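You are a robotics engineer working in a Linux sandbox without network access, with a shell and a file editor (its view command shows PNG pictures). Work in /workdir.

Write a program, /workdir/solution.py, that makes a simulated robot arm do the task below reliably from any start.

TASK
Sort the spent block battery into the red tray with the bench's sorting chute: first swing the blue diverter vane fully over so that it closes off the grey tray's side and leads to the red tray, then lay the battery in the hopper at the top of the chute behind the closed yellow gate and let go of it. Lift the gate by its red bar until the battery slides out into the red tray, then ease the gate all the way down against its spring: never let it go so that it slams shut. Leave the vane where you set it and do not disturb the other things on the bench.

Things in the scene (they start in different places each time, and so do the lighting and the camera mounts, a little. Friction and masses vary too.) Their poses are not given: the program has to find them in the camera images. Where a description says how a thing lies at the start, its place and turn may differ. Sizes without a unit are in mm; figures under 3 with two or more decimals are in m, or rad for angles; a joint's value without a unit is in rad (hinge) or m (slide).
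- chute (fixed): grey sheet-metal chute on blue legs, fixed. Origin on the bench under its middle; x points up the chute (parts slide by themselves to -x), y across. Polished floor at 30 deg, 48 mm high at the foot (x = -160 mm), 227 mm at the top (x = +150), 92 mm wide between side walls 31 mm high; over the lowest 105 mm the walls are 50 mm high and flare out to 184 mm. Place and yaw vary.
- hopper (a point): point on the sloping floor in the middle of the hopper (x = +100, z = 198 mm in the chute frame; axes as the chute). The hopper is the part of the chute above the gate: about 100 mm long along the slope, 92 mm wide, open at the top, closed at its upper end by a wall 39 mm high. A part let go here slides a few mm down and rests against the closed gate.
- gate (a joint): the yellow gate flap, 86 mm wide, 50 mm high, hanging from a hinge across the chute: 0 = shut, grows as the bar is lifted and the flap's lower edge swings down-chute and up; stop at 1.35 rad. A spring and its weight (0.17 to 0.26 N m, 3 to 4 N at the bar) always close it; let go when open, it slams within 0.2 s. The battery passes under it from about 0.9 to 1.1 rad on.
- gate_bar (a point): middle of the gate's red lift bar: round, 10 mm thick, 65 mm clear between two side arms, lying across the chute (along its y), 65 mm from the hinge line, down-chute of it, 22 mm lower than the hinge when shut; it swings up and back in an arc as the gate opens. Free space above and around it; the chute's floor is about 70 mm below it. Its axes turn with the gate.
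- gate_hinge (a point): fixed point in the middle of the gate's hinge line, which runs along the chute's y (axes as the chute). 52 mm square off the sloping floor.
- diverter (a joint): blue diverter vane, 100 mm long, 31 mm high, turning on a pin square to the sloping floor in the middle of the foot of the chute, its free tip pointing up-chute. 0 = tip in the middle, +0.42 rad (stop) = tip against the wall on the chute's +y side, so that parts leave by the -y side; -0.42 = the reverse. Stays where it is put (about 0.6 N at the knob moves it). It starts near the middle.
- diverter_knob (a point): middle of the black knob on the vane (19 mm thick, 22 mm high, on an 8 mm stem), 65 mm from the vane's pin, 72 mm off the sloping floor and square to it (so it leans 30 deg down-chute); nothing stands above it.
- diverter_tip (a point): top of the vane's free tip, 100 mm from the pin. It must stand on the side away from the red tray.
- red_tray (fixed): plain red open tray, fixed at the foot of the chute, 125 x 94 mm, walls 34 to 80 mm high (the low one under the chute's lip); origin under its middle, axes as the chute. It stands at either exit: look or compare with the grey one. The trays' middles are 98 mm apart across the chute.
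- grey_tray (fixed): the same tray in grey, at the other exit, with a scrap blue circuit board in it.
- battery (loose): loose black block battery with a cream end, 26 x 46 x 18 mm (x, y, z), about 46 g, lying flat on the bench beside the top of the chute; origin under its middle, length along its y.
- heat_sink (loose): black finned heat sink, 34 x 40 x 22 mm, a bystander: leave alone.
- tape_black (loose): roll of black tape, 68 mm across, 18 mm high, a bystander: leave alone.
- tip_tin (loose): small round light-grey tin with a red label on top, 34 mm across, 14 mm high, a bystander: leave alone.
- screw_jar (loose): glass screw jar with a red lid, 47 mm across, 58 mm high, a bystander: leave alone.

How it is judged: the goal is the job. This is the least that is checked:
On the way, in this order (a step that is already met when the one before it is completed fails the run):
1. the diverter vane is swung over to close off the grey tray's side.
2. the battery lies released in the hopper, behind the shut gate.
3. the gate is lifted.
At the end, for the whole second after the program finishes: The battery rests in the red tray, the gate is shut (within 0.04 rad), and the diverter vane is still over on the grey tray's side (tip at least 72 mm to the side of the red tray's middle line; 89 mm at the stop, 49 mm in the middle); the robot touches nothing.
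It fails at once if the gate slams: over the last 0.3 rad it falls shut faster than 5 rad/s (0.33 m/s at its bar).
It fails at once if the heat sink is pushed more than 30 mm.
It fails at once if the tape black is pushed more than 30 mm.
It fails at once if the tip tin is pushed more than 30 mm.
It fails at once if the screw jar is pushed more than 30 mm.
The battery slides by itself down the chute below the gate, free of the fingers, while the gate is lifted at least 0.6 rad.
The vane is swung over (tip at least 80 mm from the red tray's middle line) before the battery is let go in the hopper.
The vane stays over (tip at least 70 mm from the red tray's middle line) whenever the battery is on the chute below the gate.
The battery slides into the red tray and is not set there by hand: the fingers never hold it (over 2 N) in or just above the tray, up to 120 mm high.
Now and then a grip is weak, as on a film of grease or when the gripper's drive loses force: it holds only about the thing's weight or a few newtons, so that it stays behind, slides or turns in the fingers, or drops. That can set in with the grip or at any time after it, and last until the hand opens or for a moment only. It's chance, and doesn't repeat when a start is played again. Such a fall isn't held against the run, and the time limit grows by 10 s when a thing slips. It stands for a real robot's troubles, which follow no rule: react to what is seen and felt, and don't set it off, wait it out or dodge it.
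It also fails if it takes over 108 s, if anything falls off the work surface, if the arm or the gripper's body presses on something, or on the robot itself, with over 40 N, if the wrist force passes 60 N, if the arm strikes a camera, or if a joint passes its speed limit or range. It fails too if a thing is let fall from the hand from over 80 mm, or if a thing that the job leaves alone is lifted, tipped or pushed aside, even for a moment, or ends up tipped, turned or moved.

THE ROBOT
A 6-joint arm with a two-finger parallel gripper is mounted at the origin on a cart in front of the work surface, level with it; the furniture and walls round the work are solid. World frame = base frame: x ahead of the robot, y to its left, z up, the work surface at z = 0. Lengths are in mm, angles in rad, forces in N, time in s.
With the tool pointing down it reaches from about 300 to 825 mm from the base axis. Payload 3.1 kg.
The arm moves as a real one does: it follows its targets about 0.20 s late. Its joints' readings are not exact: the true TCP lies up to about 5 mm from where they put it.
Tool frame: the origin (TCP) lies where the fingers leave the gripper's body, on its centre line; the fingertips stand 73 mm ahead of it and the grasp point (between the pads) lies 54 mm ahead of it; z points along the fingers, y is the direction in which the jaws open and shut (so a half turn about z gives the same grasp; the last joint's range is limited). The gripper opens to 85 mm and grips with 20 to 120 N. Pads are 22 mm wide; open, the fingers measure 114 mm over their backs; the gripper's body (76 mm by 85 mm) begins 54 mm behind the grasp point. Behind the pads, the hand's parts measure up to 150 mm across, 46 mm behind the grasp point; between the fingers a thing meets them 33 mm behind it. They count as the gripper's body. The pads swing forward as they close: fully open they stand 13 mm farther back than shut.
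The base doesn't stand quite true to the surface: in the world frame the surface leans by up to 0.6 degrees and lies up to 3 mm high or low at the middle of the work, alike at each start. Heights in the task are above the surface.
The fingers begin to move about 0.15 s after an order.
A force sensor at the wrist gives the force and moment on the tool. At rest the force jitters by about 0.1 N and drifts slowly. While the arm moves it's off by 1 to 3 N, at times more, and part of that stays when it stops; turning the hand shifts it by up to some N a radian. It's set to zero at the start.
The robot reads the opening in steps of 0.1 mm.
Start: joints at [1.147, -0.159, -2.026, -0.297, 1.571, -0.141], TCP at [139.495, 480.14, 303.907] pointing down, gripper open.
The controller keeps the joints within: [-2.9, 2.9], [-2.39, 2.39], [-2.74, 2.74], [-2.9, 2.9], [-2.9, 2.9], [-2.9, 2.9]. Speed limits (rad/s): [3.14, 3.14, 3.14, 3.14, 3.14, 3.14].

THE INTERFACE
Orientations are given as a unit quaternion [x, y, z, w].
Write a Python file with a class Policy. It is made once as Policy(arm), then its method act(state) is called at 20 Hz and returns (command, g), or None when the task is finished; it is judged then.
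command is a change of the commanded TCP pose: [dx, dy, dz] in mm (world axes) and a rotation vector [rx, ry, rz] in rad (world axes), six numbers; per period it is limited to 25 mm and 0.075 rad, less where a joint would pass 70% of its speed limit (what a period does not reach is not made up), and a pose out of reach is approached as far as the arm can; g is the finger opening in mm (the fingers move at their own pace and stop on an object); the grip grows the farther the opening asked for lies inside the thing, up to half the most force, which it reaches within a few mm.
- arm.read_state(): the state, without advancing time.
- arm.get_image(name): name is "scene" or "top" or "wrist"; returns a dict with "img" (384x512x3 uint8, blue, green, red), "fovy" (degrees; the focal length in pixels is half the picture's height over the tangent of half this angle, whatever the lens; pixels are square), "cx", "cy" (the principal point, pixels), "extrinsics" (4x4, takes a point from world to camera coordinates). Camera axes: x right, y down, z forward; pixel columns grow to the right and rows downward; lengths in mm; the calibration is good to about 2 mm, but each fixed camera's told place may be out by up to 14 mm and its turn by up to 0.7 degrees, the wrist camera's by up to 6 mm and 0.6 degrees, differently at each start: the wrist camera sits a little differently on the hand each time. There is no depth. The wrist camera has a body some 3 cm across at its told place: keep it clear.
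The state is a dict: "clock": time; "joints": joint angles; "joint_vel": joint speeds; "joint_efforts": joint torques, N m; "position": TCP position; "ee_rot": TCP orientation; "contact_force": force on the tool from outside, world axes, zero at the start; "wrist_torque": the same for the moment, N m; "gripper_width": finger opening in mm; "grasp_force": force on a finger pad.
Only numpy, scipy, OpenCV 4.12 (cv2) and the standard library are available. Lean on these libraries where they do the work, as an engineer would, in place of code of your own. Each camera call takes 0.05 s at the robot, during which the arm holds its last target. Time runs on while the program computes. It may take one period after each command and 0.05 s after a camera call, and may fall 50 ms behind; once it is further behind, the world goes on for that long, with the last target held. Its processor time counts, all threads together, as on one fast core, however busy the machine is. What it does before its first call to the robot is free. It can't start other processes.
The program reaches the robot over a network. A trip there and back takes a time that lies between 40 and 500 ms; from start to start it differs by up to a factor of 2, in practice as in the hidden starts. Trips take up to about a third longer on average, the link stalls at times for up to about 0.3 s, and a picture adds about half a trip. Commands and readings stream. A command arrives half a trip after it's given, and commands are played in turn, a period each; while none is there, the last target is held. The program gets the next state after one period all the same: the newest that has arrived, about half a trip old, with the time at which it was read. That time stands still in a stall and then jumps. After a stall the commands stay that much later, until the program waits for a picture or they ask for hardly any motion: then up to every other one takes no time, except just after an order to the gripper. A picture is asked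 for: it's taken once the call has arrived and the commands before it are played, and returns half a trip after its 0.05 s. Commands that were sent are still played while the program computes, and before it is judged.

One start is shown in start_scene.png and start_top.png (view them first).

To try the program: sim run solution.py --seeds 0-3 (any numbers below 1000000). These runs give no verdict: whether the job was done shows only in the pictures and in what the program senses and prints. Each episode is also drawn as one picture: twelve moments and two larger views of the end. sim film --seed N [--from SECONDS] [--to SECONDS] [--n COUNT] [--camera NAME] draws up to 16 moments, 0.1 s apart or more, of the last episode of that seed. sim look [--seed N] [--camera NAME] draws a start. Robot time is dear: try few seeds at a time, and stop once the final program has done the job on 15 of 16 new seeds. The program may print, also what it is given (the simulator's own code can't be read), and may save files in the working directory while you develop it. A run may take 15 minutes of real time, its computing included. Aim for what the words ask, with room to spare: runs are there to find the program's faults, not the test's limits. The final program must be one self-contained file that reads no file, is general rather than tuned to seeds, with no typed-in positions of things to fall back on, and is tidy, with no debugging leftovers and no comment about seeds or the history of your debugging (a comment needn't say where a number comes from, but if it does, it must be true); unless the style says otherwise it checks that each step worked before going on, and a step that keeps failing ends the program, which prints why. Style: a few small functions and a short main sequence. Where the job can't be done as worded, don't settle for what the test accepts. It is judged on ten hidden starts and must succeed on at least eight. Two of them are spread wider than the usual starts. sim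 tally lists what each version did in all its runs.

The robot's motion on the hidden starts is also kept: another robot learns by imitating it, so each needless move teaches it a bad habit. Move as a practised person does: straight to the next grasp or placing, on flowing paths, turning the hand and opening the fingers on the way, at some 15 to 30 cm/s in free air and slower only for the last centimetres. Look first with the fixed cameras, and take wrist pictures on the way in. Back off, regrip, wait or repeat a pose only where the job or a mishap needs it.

View /workdir/start_scene.png

View /workdir/start_top.png

```bash
cd /workdir; ls -la; sim --help; sim run --help; sim look --help; sim film --help; nproc; python3 -c "import cv2,scipy,numpy;print(cv2.__version__,scipy.__version__,numpy.__version__)"
```

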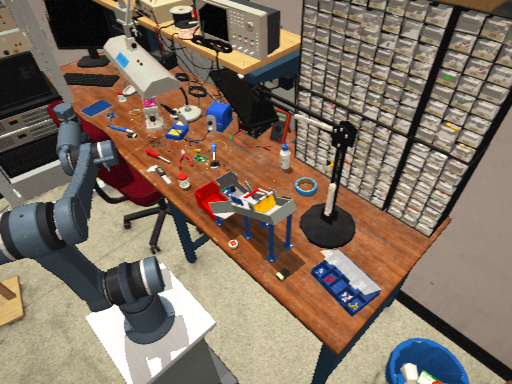

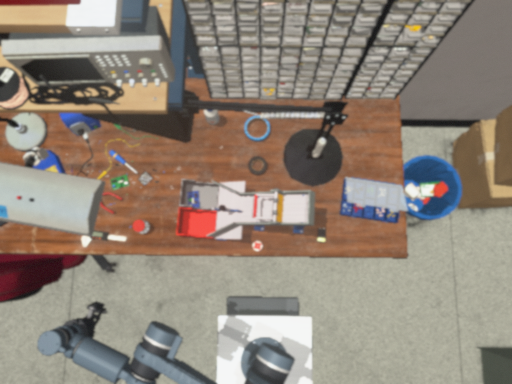

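```text
total 676
drwxr-xr-x  3 agent agent   4096 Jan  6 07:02 .
drwxr-xr-x 23 root  root    4096 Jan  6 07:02 ..
drwxr-xr-x  2 agent agent   4096 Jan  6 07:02 pics
-rw-r--r--  1 agent agent 393685 Jan  1  1970 start_scene.png
-rw-r--r--  1 agent agent 279840 Jan  1  1970 start_top.png
usage: sim [-h] {run,look,film,tally} ...

positional arguments:
  {run,look,film,tally}

options:
  -h, --help            show this help message and exit
usage: sim run [-h] [--seeds SEEDS] [--film] program

positional arguments:
  program

options:
  -h, --help     show this help message and exit
  --seeds SEEDS
  --film
usage: sim look [-h] [--seed SEED] [--camera CAMERA]

options:
  -h, --help       show this help message and exit
  --seed SEED
  --camera CAMERA
usage: sim film [-h] [--seed SEED] [--from START] [--to STOP] [--n N]
                [--camera CAMERA]

options:
  -h, --help       show this help message and exit
  --seed SEED
  --from START
  --to STOP
  --n N
  --camera CAMERA
4
4.12.0 1.16.1 2.3.5
```

```bash
cd /workdir; mkdir -p d; cat > grab.py <<'E'
import numpy as np, pickle, time, os
class Policy:
    def __init__(s, arm):
        s.arm=arm
        d={n:arm.get_image(n) for n in("top","scene","wrist")}
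        d['state']=arm.read_state()
        k=len([f for f in os.listdir('d') if f.startswith('g')])
        fn='d/g%d_%d.pkl'%(k,os.getpid())
        pickle.dump(d,open(fn,'wb')); print(fn)
        np.set_printoptions(precision=3,suppress=True)
        for n in("top","scene","wrist"):
            print(n,{k:v for k,v in d[n].items() if k!='img'}, np.linalg.inv(d[n]['extrinsics'])[:3,3])
        print(d['state'])
    def act(s,st): return None
E
sim run grab.py --seeds 0-1; ls d pics; sim look --seed 2 --camera top; sim tally
```

```text
seed 0: ran (2.45 s)
  peaks (forces smoothed over 0.04 s; joint_speed as a share of its limit): {'wrist_N': 0.05, 'joint_speed': 0.0}
  printed:
    d/g1_866.pkl
    top {'fovy': 49.69558642321878, 'cx': 256.9551004574908, 'cy': 191.41598637800024, 'extrinsics': array([[  -0.003,   -1.   ,   -0.002,   35.422],
           [  -0.986,    0.003,   -0.166,  575.185],
           [   0.166,    0.002,   -0.986, 1371.499],
           [   0.   ,    0.   ,    0.   ,    1.   ]])} [ 339.888   30.905 1447.972]
    scene {'fovy': 58.66628290560873, 'cx': 262.9799008881953, 'cy': 198.54858991169343, 'extrinsics': array([[   0.734,   -0.678,   -0.029, -379.22 ],
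           [  -0.504,   -0.517,   -0.692,  371.993],
           [   0.454,    0.523,   -0.721, 1113.48 ],
           [   0.   ,    0.   ,    0.   ,    1.   ]])} [ -39.805 -647.112 1049.613]
    wrist {'fovy': 58.62212850638816, 'cx': 257.2455431703477, 'cy': 189.5379221767245, 'extrinsics': array([[  0.959,  -0.282,  -0.004, -17.337],
           [ -0.27 ,  -0.923,   0.276, 441.318],
           [ -0.082,  -0.263,  -0.961, 509.201],
           [  0.   ,   0.   ,   0.   ,   1.   ]])} [177.281 536.425 367.652]
    {'clock': 1.0083, 'joints': array([ 1.145, -0.159, -2.033, -0.289,  1.573, -0.141]), 'joint_vel': array([-0.   ,  0.001,  0.   ,  0.001, -0.001, -0.   ]), 'joint_efforts': array([  0.071, -23.753,  18.181,  -4.48 ,   0.038,   0.032]), 'position': array([138.627, 477.382, 298.707]), 'ee_rot': array([ 0.8  ,  0.6  , -0.007,  0.002]), 'contact_force': array([ 0.041, -0.038, -0.094]), 'wrist_torque': array([-0.005, -0.009,  0.001]), 'grasp_force': 0.0, 'gripper_width': 85.40999999999998}
seed 1: ran (2.07 s)
  peaks (forces smoothed over 0.04 s; joint_speed as a share of its limit): {'wrist_N': 0.05, 'joint_speed': 0.0}
  printed:
    d/g0_868.pkl
    top {'fovy': 49.69558642321878, 'cx': 256.9551004574908, 'cy': 191.41598637800024, 'extrinsics': array([[  -0.019,   -1.   ,   -0.005,   37.052],
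           [  -0.99 ,    0.019,   -0.142,  530.299],
           [   0.142,    0.003,   -0.99 , 1375.452],
           [   0.   ,    0.   ,    0.   ,    1.   ]])} [ 329.823   23.277 1437.057]
    scene {'fovy': 58.66628290560873, 'cx': 262.9799008881953, 'cy': 198.54858991169343, 'extrinsics': array([[   0.743,   -0.669,   -0.003, -400.653],
           [  -0.479,   -0.53 ,   -0.7  ,  389.924],
           [   0.466,    0.522,   -0.714, 1082.49 ],
           [   0.   ,    0.   ,    0.   ,    1.   ]])} [ -20.149 -626.371 1044.797]
    wrist {'fovy': 58.62212850638816, 'cx': 257.2455431703477, 'cy': 189.5379221767245, 'extrinsics': array([[  0.959,  -0.282,  -0.004, -17.336],
           [ -0.27 ,  -0.923,   0.276, 441.319],
           [ -0.082,  -0.263,  -0.961, 509.201],
           [  0.   ,   0.   ,   0.   ,   1.   ]])} [177.28  536.426 367.652]
    {'clock': 0.6917, 'joints': array([ 1.145, -0.159, -2.033, -0.289,  1.573, -0.141]), 'joint_vel': array([ 0.   , -0.   ,  0.   ,  0.001,  0.   , -0.   ]), 'joint_efforts': array([  0.083, -23.725,  18.206,  -4.369,   0.009,   0.015]), 'position': array([138.625, 477.383, 298.722]), 'ee_rot': array([ 0.8  ,  0.6  , -0.007,  0.002]), 'contact_force': array([ 0.026,  0.046, -0.041]), 'wrist_torque': array([-0.007, -0.002,  0.001]), 'grasp_force': 0.0, 'gripper_width': 85.40999999999998}
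2 run
d:
g0_868.pkl
g1_866.pkl

pics:
picture: /workdir/pics/look_1.png
version 1, grab.py: 2 runs, on seeds 0-1; peak wrist force 0 N, highest fall 0 mm, largest shift of a thing to be left alone 0 mm
The program as it stands hasn't run.
```

```bash
cd /workdir; cat > v.py <<'E'
import pickle,cv2,numpy as np,glob
o=[]
for f in sorted(glob.glob('d/g*.pkl')):
    d=pickle.load(open(f,'rb'))
    a=cv2.resize(d['top']['img'][140:270,150:370],None,fx=4,fy=4,interpolation=cv2.INTER_CUBIC)
    b=cv2.resize(d['scene']['img'][160:290,150:370],None,fx=4,fy=4,interpolation=cv2.INTER_CUBIC)
    o.append(np.hstack([a,b]))
cv2.imwrite('a.png',np.vstack(o)); cv2.imwrite('b.png',d['wrist']['img'])
E
python3 v.py; ls pics
```

View /workdir/a.png

View /workdir/b.png

View /workdir/pics/look_1.png

```text
look_1.png
```

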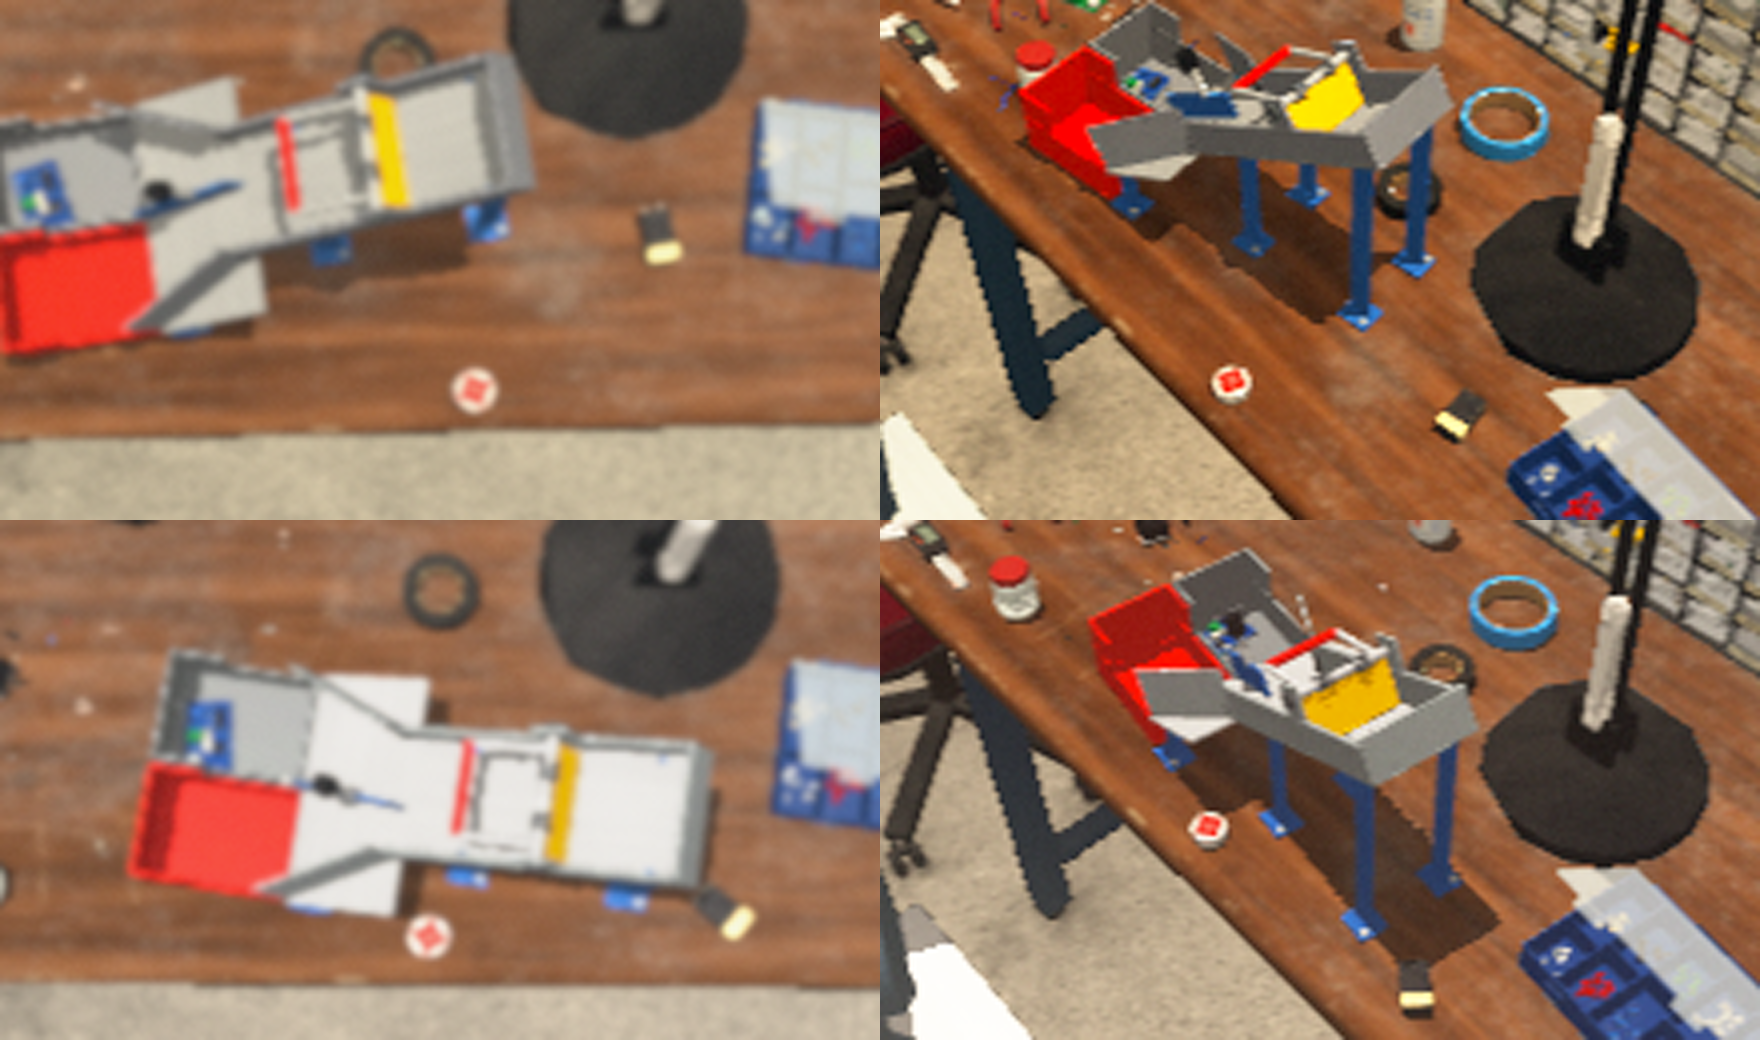

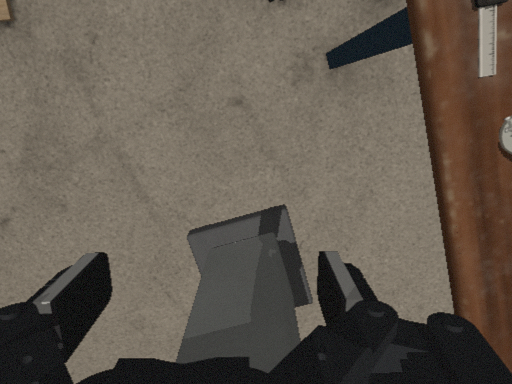

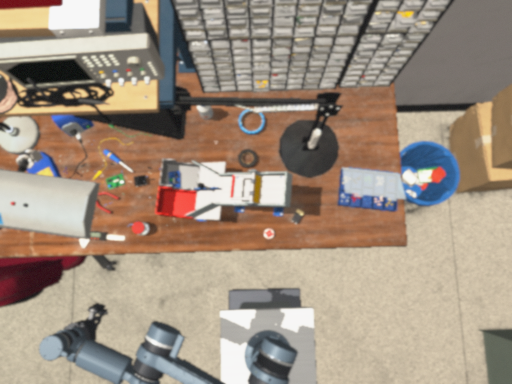

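```bash
cd /workdir; rm d/*; cat > grab.py <<'E'
import numpy as np, pickle, time, os
class Policy:
    def __init__(s, arm):
        d={n:arm.get_image(n) for n in("top","scene","wrist")}
        d['state']=arm.read_state()
        fn='d/p%d.pkl'%(os.getpid())
        pickle.dump(d,open(fn,'wb')); print(fn)
    def act(s,st): return None
E
sim run grab.py --seeds 0-19 > log; python3 - <<'E'
import re,os
t=open('log').read()
for s,f in re.findall(r'seed (\d+):.*?(d/p\d+.pkl)',t,re.S): os.rename(f,'d/g%02d.pkl'%int(s))
print(re.findall(r'ran \((.*?) s',t))
E
cat > v.py <<'E'
import pickle,cv2,numpy as np,glob
D=[pickle.load(open(f,'rb')) for f in sorted(glob.glob('d/g*.pkl'))]
def grid(l,n): return np.vstack([np.hstack(l[i:i+n]) for i in range(0,len(l),n)])
cv2.imwrite('a.png',grid([cv2.resize(d['top']['img'][120:270,130:370],None,fx=2,fy=2,interpolation=cv2.INTER_CUBIC) for d in D],4))
cv2.imwrite('b.png',grid([d['wrist']['img'][220:384,0:460] for d in D],4))
cv2.imwrite('c.png',grid([cv2.resize(d['scene']['img'][150:300,140:380],None,fx=2,fy=2,interpolation=cv2.INTER_CUBIC) for d in D],4))
E
python3 v.py
```

View /workdir/a.png

View /workdir/b.png

View /workdir/c.png

```text
['2.45', '2.07', '2.3', '2.0', '2.13', '2.54', '2.05', '2.28', '2.37', '2.05', '1.99', '2.27', '2.54', '2.41', '2.2', '2.39', '2.52', '2.18', '2.33', '2.13']
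```

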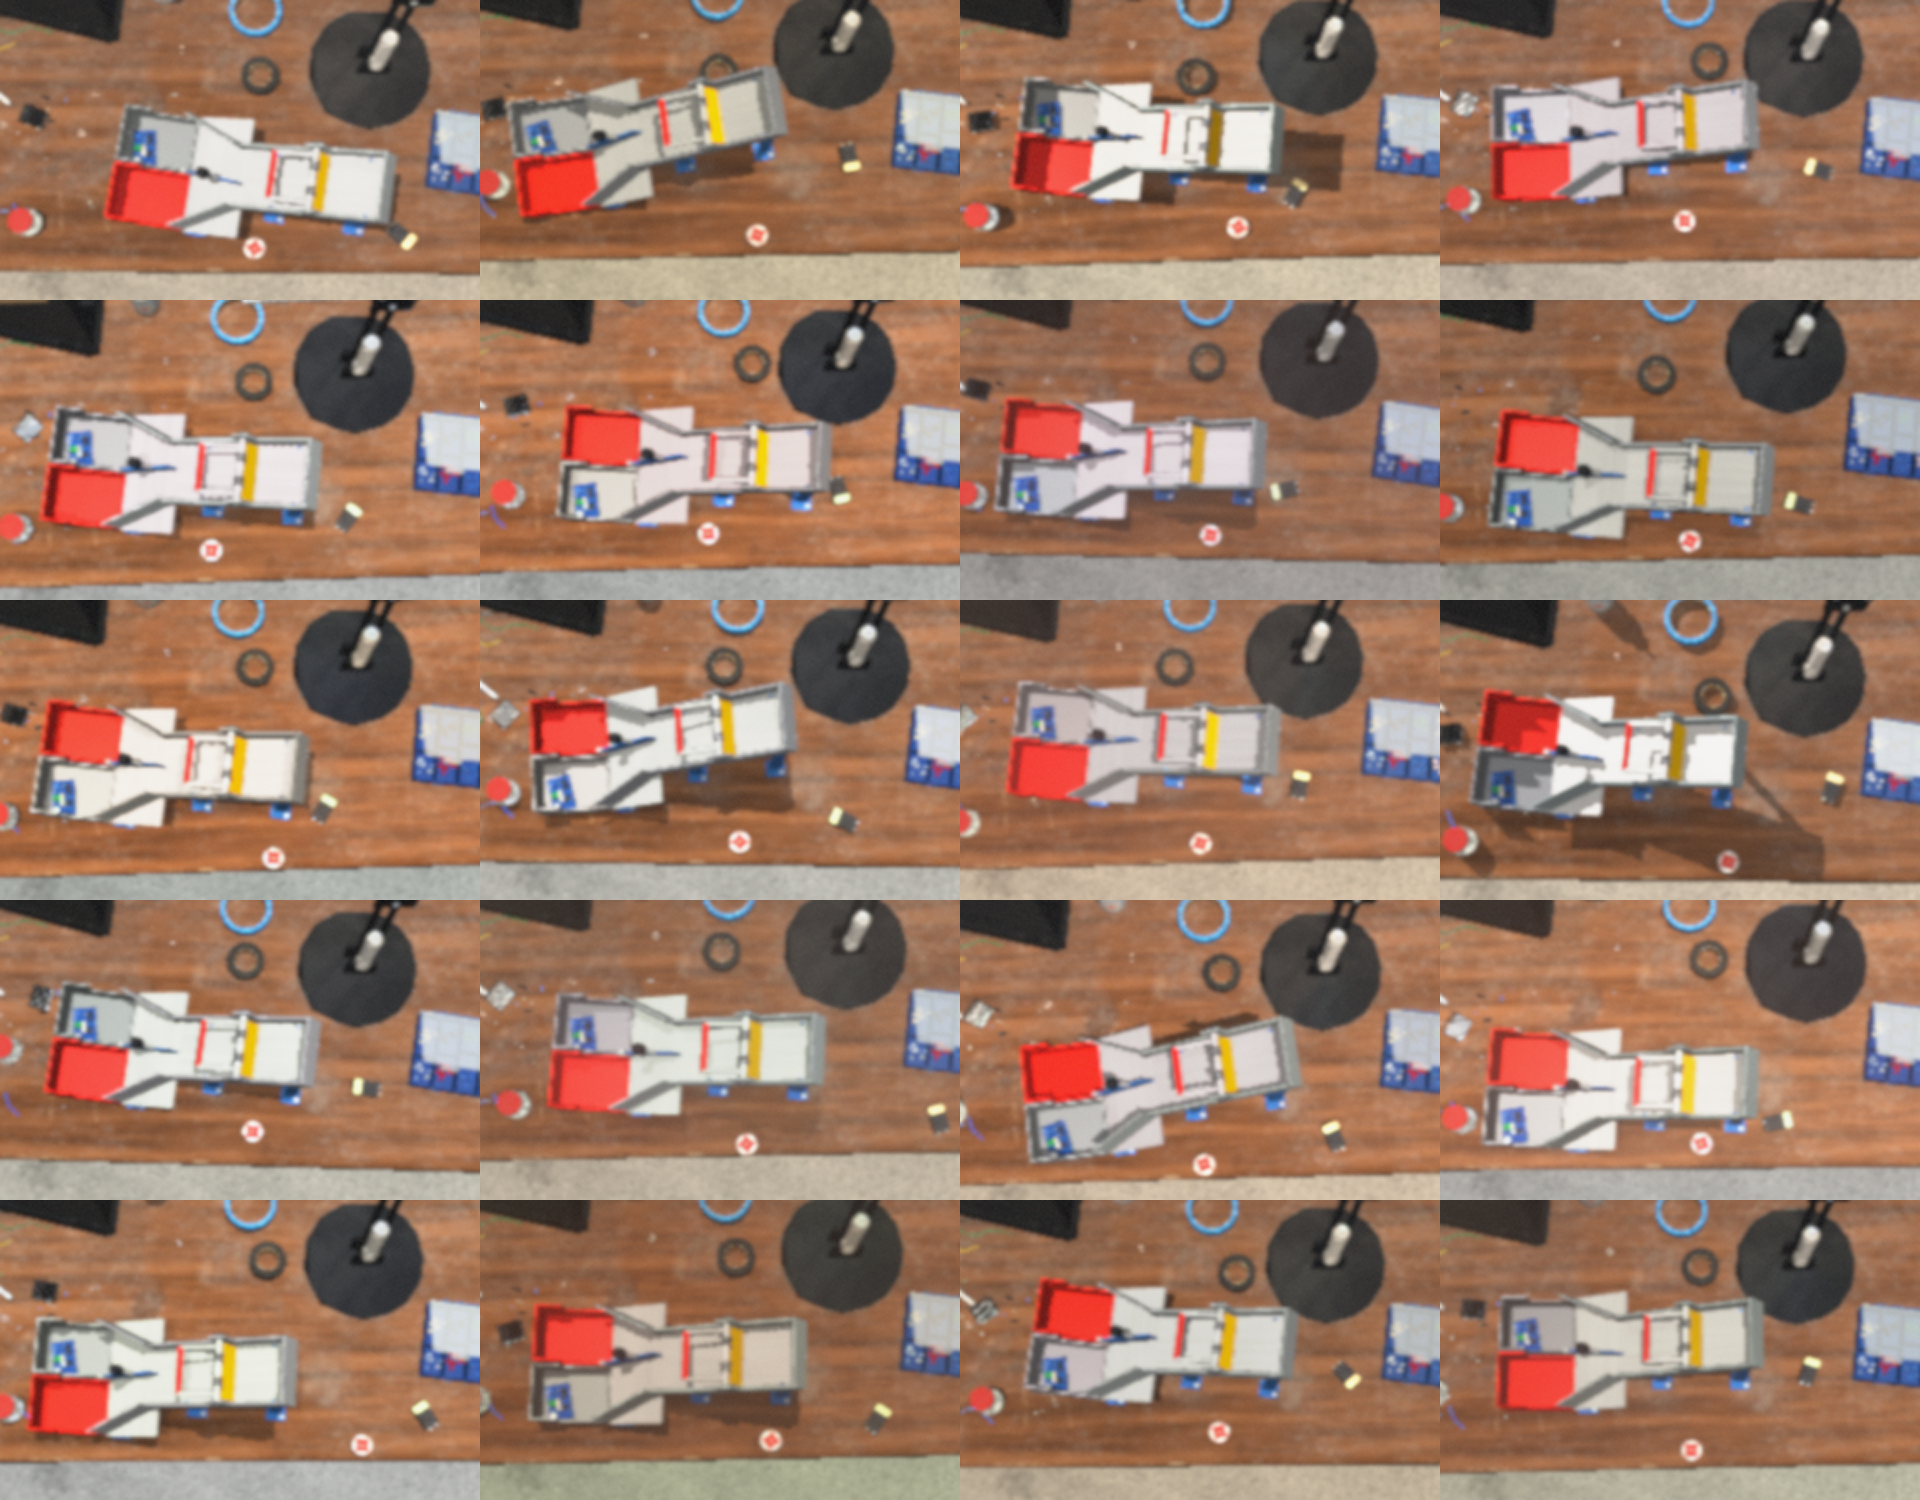

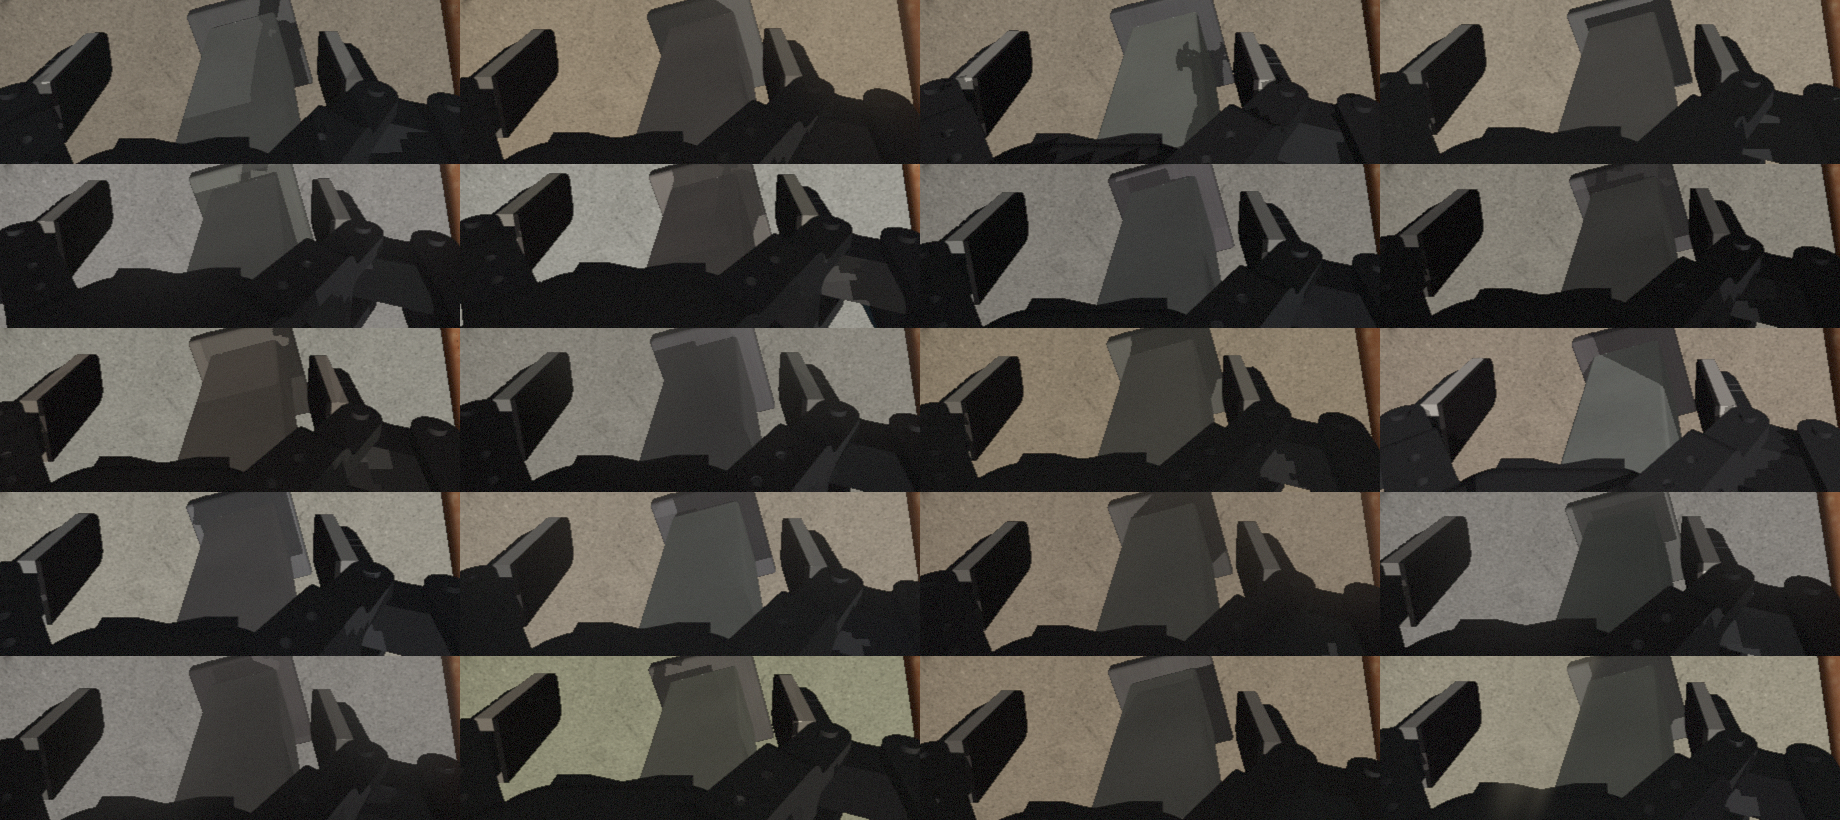

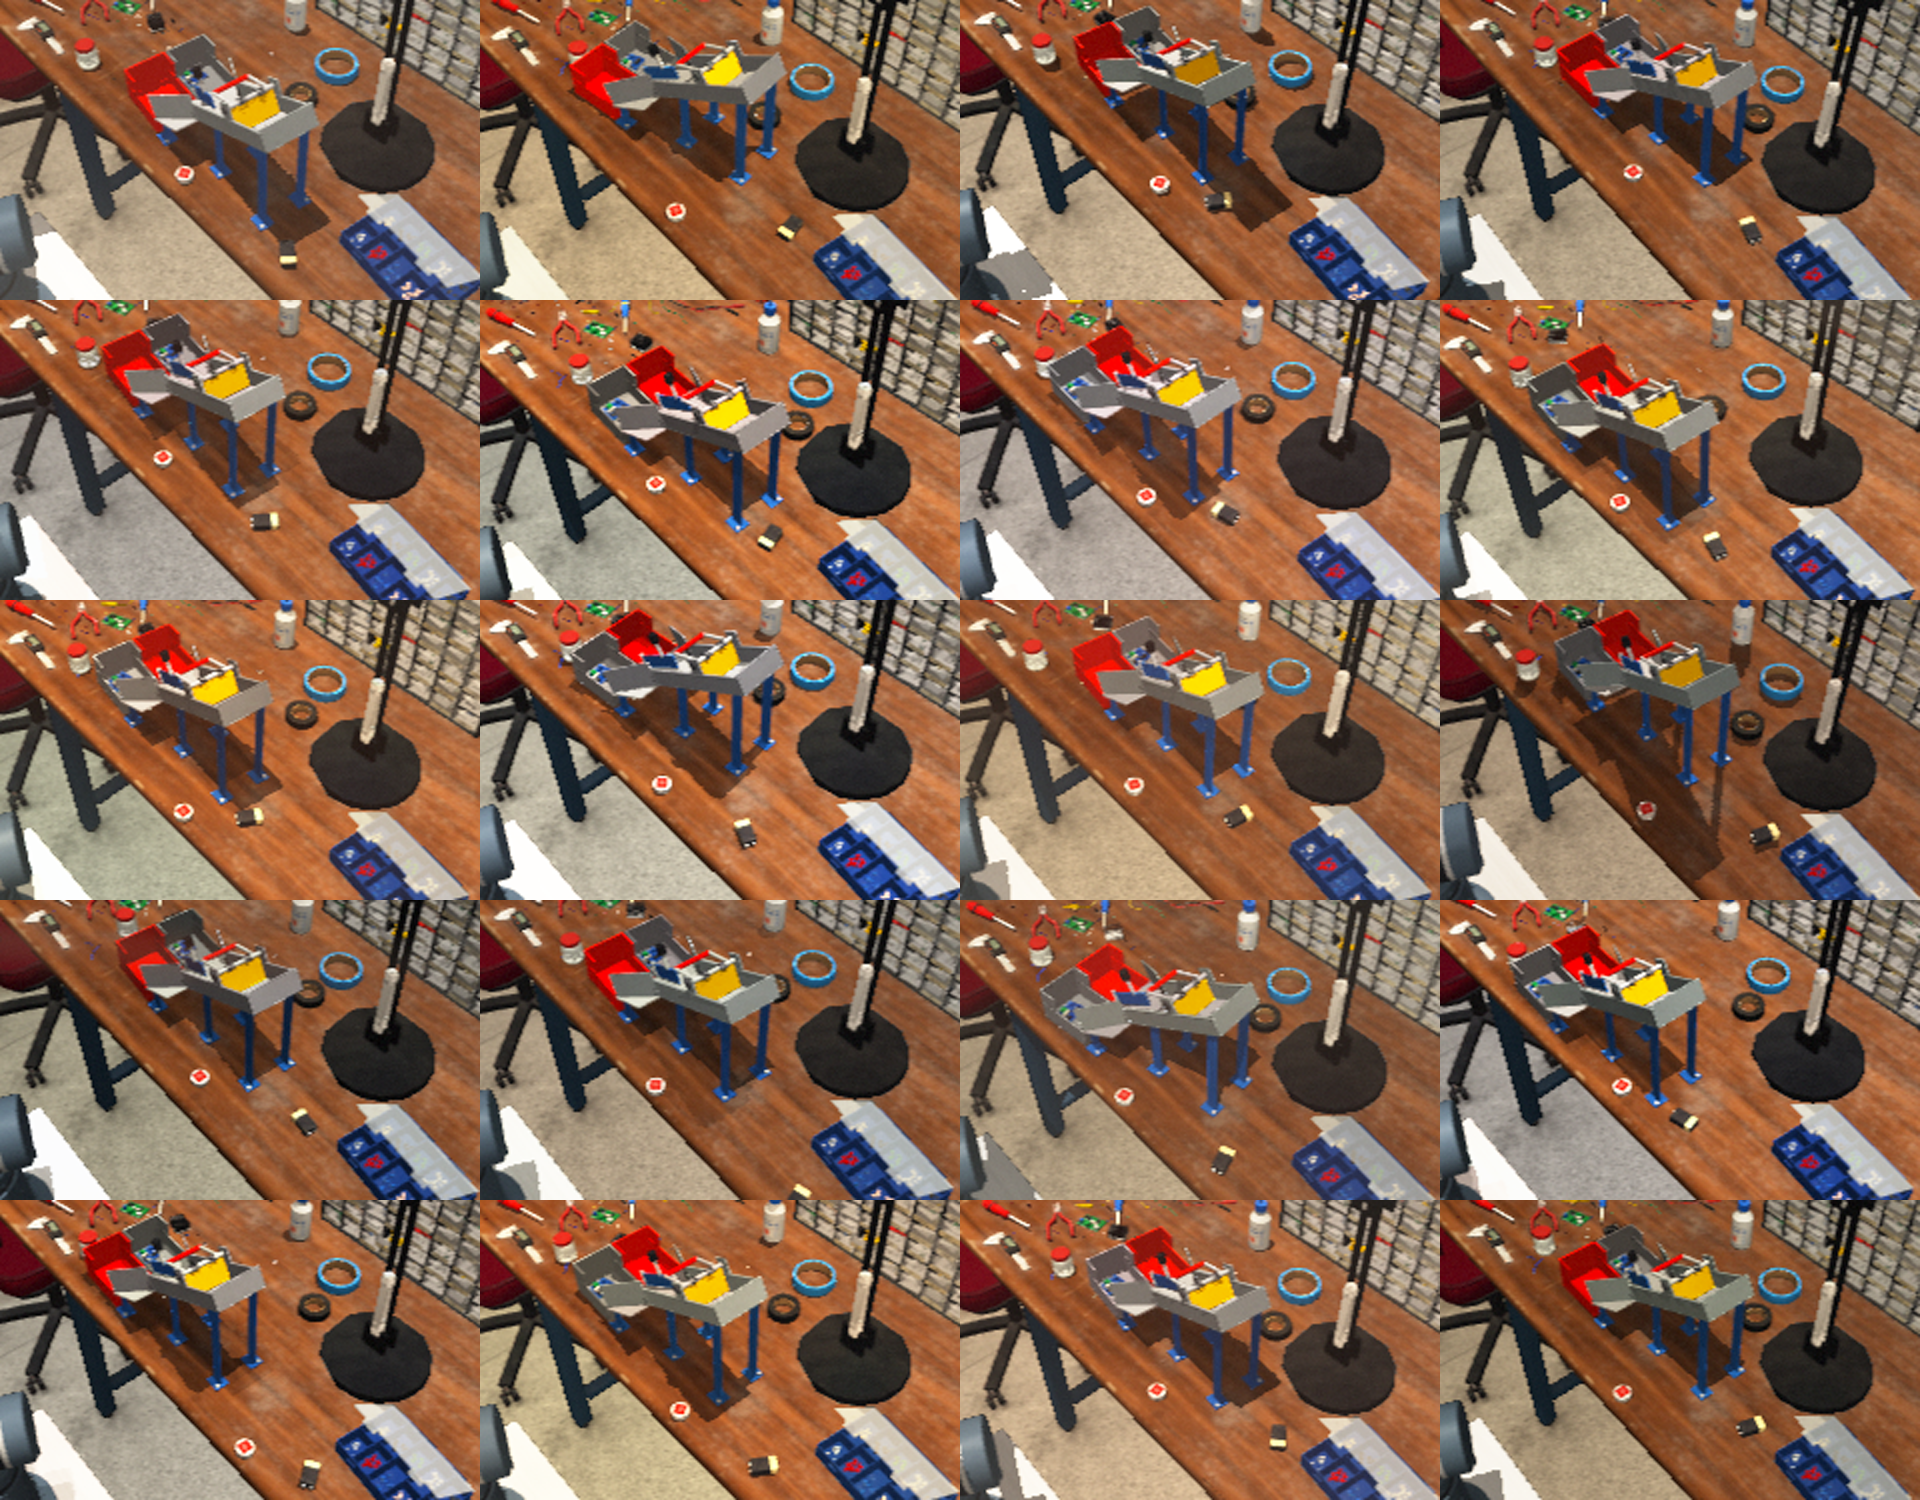

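```bash
cd /workdir; cat > t1.py <<'E'
import pickle,cv2,numpy as np,glob
np.set_printoptions(precision=1,suppress=True,linewidth=200)
D=[pickle.load(open(f,'rb')) for f in sorted(glob.glob('d/g*.pkl'))]
def back(v,uv,z):
    f=192/np.tan(np.radians(v['fovy'])/2); T=np.linalg.inv(v['extrinsics'])
    uv=np.atleast_2d(uv); r=np.c_[(uv-[v['cx'],v['cy']])/f,np.ones(len(uv))]@T[:3,:3].T
    return T[:3,3]+r*((z-T[2,3])/r[:,2:])
def blobs(m,a):
    n,l,s,c=cv2.connectedComponentsWithStats(m.astype(np.uint8))
    return [np.argwhere(l==i)[:,::-1] for i in np.argsort(-s[:,4]) if i and s[i,4]>=a]
ims=[]
for i,d in enumerate(D):
  row=[]
  for n in('top','scene'):
    v=d[n]; h,s,val=cv2.split(cv2.cvtColor(v['img'],cv2.COLOR_BGR2HSV))
    red=((h<4)|(h>172))&(s>130)&(val>110); yel=(h>17)&(h<32)&(s>150)&(val>100); cream=(h>18)&(h<38)&(s>50)&(s<=150)&(val>170)
    o=v['img']//2; o[red]=(0,0,255); o[yel]=(0,255,255); o[cream]=(255,255,0); row.append(o)
  if i in(0,2,6,11,17,10): ims.append(np.hstack(row))
cv2.imwrite('a.png',np.vstack([np.hstack(ims[i:i+2]) for i in (0,2,4)]))
E
python3 t1.py
```

View /workdir/a.png

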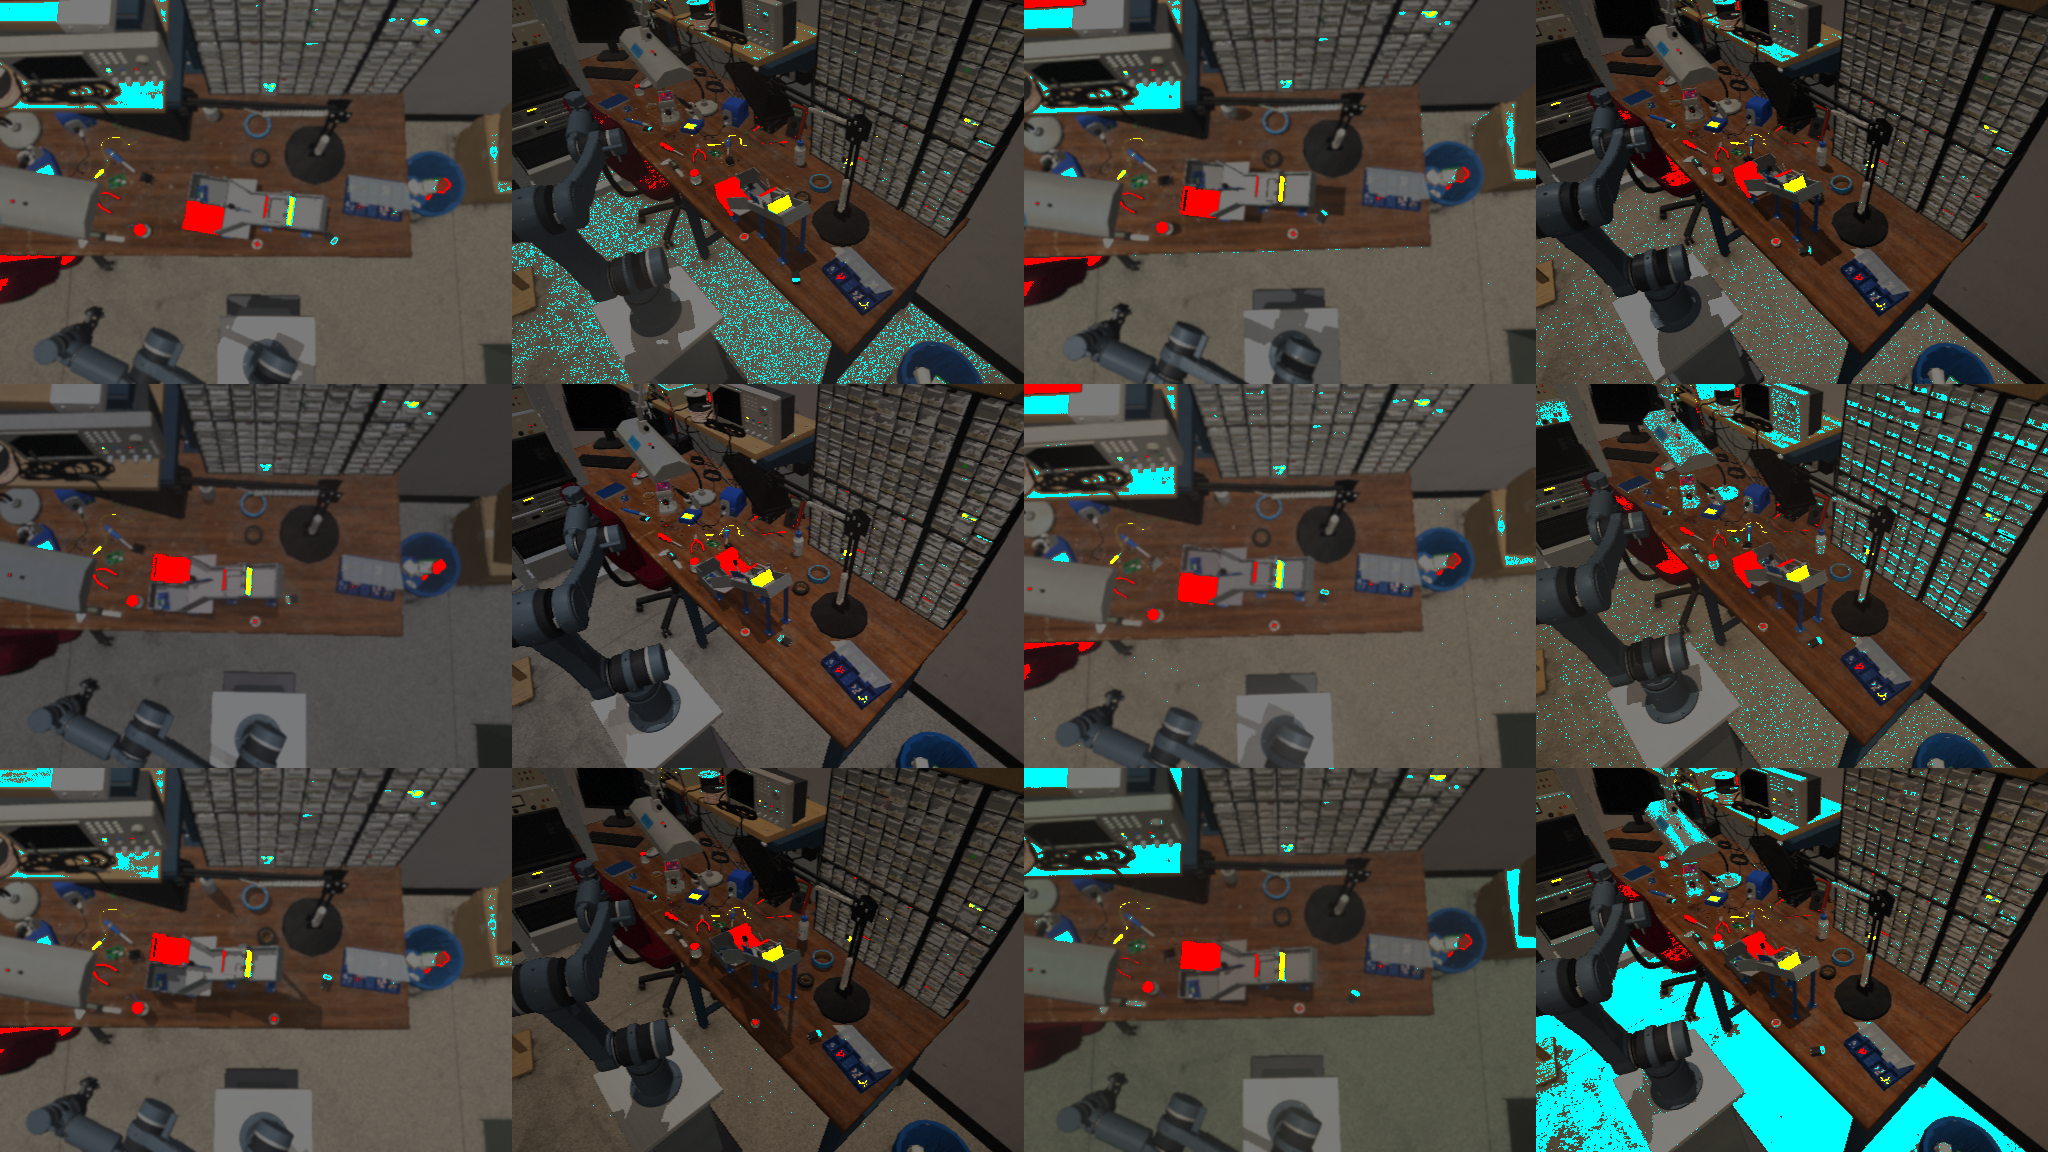

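```bash
cd /workdir; cat > lib.py <<'E'
import cv2, numpy as np
from scipy.spatial.transform import Rotation as Rot
from scipy.optimize import least_squares
class View:
    def __init__(s, shot):
        s.img=shot['img']; f=s.img.shape[0]/2/np.tan(np.radians(shot['fovy'])/2)
        s.K=np.array([[f,0,shot['cx']],[0,f,shot['cy']],[0,0,1]]); s.E=np.array(shot['extrinsics'])
    def project(s,p):
        q=(np.asarray(p)@s.E[:3,:3].T+s.E[:3,3])@s.K.T
        return q[...,:2]/q[...,2:]
    def back(s,uv,z):
        T=np.linalg.inv(s.E); uv=np.atleast_2d(uv)
        r=np.c_[uv,np.ones(len(uv))]@np.linalg.inv(s.K).T@T[:3,:3].T
        return T[:3,3]+r*((z-T[2,3])/r[:,2:])
    def masks(s):
        h,sa,v=cv2.split(cv2.cvtColor(s.img,cv2.COLOR_BGR2HSV))
        return ((h<4)|(h>172))&(sa>130)&(v>70), (h>17)&(h<32)&(sa>150)&(v>70)
def blobs(m,a):
    n,l,s,c=cv2.connectedComponentsWithStats(m.astype(np.uint8))
    return [np.argwhere(l==i)[:,::-1] for i in np.argsort(-s[:,4]) if i and s[i,4]>=a]
def coarse(v):
    red,yel=v.masks()
    best=None
    R=blobs(red,15)
    for y in blobs(yel,40):
        g=v.back(y,200).mean(0)
        for b in R:
            pb=v.back(b,200).mean(0); d=np.linalg.norm(g-pb)
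            if abs(d-75)>20: continue
            for t in R:
                if len(t)<400: continue
                pt=v.back(t,35).mean(0); e=abs(np.linalg.norm((g-pt)[:2])-270)+abs(d-75)
                if best is None or e<best[0]: best=(e,g,pb,pt)
    e,g,pb,pt=best
    ax=(g-pb)[:2]/np.linalg.norm((g-pb)[:2]); w=(g-pt)[:2]
    side=1 if ax[0]*w[1]-ax[1]*w[0]<0 else -1
    yaw=np.arctan2(w[1],w[0])+side*np.arcsin(49/np.linalg.norm(w))
    R=Rot.from_euler('z',yaw)
    return g*[1,1,0]-R.apply([50,0,0]),yaw,side,np.linalg.norm(g-pb),np.linalg.norm(w),np.arctan2(ax[1],ax[0])
def bird(v,c,z,half,res):
    n=int(2*half/res)
    A=np.array([[res,0,c[0]-half],[0,res,c[1]-half],[0,0,z],[0,0,1]])
    return cv2.warpPerspective(v.img,v.K@v.E[:3]@A,(n,n),flags=cv2.INTER_LINEAR|cv2.WARP_INVERSE_MAP),A
def battery(v,c,half=160,res=2.5):
    im,A=bird(v,c,14,half,res); im=im.astype(np.float32)+5
    b,g,r=cv2.split(im); red=(r-g)/(r+g); wood=np.clip(red/np.median(red),0,1); lum=np.log(g)
    k=int(36/res); yy,xx=np.mgrid[-k:k+1,-k:k+1]*res; best=(-9,)
    for a in np.arange(0,2*np.pi,np.pi/12):
        u=xx*np.cos(a)+yy*np.sin(a); w=abs(-xx*np.sin(a)+yy*np.cos(a))
        inside=(abs(u)<21)&(w<11); ring=(abs(u)<33)&(w<23)&~((abs(u)<27)&(w<17))
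        m=lambda im,k: cv2.filter2D(im,-1,(k/k.sum()).astype(np.float32))
        sc=np.clip(m(wood,ring)-m(wood,inside),0,1)*np.clip(m(lum,inside&(u>12))-m(lum,inside&(u<5)),0,1)
        _,s,_,p=cv2.minMaxLoc(sc)
        if s>best[0]: best=(s,(A@[p[0],p[1],1])[:3],a)
    return best
E
cat > t2.py <<'E'
from lib import *
import pickle,glob,time
np.set_printoptions(precision=1,suppress=True,linewidth=200)
for i,f in enumerate(sorted(glob.glob('d/g*.pkl'))):
    d=pickle.load(open(f,'rb')); t=View(d['top']); sc=View(d['scene'])
    o,yaw,side,a,b,y2=coarse(t); R=Rot.from_euler('z',yaw)
    c=o+R.apply([200,-80,0]); t0=time.time()
    b1=battery(t,c);b2=battery(sc,c)
    print(i,o,'%.0f %.0f'%(np.degrees(yaw),np.degrees(y2)),side,'%.0f %.0f'%(a,b),'|',*['%.2f %s %.0f'%(x[0],x[1][:2],np.degrees(x[2])) for x in(b1,b2)],R.inv().apply(b1[1]-o)[:2],'%.2f'%(time.time()-t0))
E
python3 t2.py
```

```text
0 [498.8 -17.6   0. ] -100 -100 -1 76 287 | 0.32 [ 441.7 -139.1] 330 0.66 [ 411.7 -216.6] 225 [129.3 -36.1] 0.19
1 [545.6 106.9   0. ] -83 -83 -1 76 287 | 0.70 [ 507.4 -171.1] 195 0.75 [ 522.4 -188.6] 195 [271.6 -70.9] 0.20
2 [553.2  72.3   0. ] -98 -100 -1 77 291 | 0.38 [506.  -49.6] 345 0.58 [478.5 -37.1] 210 [127.3 -29.7] 0.20
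3 [561.8  72.5   0. ] -89 -90 -1 75 286 | 0.69 [ 507.3 -203.6] 75 0.75 [ 504.8 -188.6] 75 [275.3 -58.6] 0.19
4 [507.3  73.3   0. ] -99 -99 -1 74 285 | 0.65 [ 443.4 -142.5] 315 0.70 [ 443.4 -145. ] 330 [223. -31.] 0.18
5 [514.6  26.4   0. ] -95 -96 1 77 283 | 0.56 [ 478.5 -161.4] 210 0.77 [ 483.5 -166.4] 195 [190.1 -20.6] 0.18
6 [507.1  85.2   0. ] -92 -90 1 76 287 | 0.55 [ 471.8 -113.9] 105 0.49 [481.8 -93.9] 105 [200.4 -27.4] 0.18
7 [579.7 472.1   0. ] 69 29 -1 76 257 | 0.43 [790.1 681. ] 240 0.32 [675.1 768.5] 120 [ 269.7 -123.2] 0.18
8 [513.8  82.4   0. ] -98 -99 1 77 288 | 0.62 [ 455.5 -113.8] 330 0.61 [ 470.5 -113.8] 330 [202.6 -29.1] 0.18
9 [567.8 100.5   0. ] -87 -88 1 76 287 | 0.76 [ 442.6 -149. ] 60 0.72 [ 427.6 -141.5] 60 [ 241.4 -140.1] 0.19
10 [540.   59.5   0. ] -97 -97 -1 77 289 | 0.63 [ 481.4 -144.3] 345 0.59 [ 493.9 -141.8] 345 [209.4 -33.5] 0.19
11 [544.2  95.7   0. ] -115 -106 -1 78 288 | 0.48 [ 497.5 -212. ] 0 0.41 [467.5 -32. ] 300 [298.9  87.1] 0.18
12 [531.7  78.    0. ] -97 -98 -1 76 289 | 0.74 [ 490.4 -175.7] 75 0.81 [ 492.9 -193.2] 75 [256.9 -10. ] 0.18
13 [581.8 486.    0. ] 53 27 -1 75 259 | 0.32 [648.8 754.7] 180 0.61 [906.3 514.7] 105 [254.7 108.7] 0.20
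14 [507.   64.6   0. ] -84 -85 1 77 287 | 0.69 [ 414.6 -164.9] 15 0.63 [ 414.6 -162.4] 30 [ 219.2 -114.6] 0.20
15 [474.1  91.3   0. ] -93 -93 1 77 289 | 0.30 [432.1 -27.1] 30 0.79 [ 427.1 -119.6] 285 [120.3 -36.3] 0.21
16 [476.3 106.8   0. ] -93 -94 -1 76 287 | 0.39 [437.1 -15.6] 15 0.76 [442.1  -3.1] 240 [124.5 -31.9] 0.18
17 [491.7  80.1   0. ] -93 -91 1 75 285 | 0.64 [ 400.2 -211. ] 330 0.74 [ 420.2 -211. ] 330 [295.  -78.2] 0.19
18 [544.7  67.5   0. ] -98 -99 1 74 286 | 0.75 [ 509.7 -186.7] 225 0.71 [ 514.7 -204.2] 225 [256.6   1.3] 0.18
19 [556.  79.   0.] -92 -93 -1 76 286 | 0.76 [ 529.1 -168.1] 330 0.77 [ 496.6 -183.1] 345 [247.9 -18.3] 0.21
```

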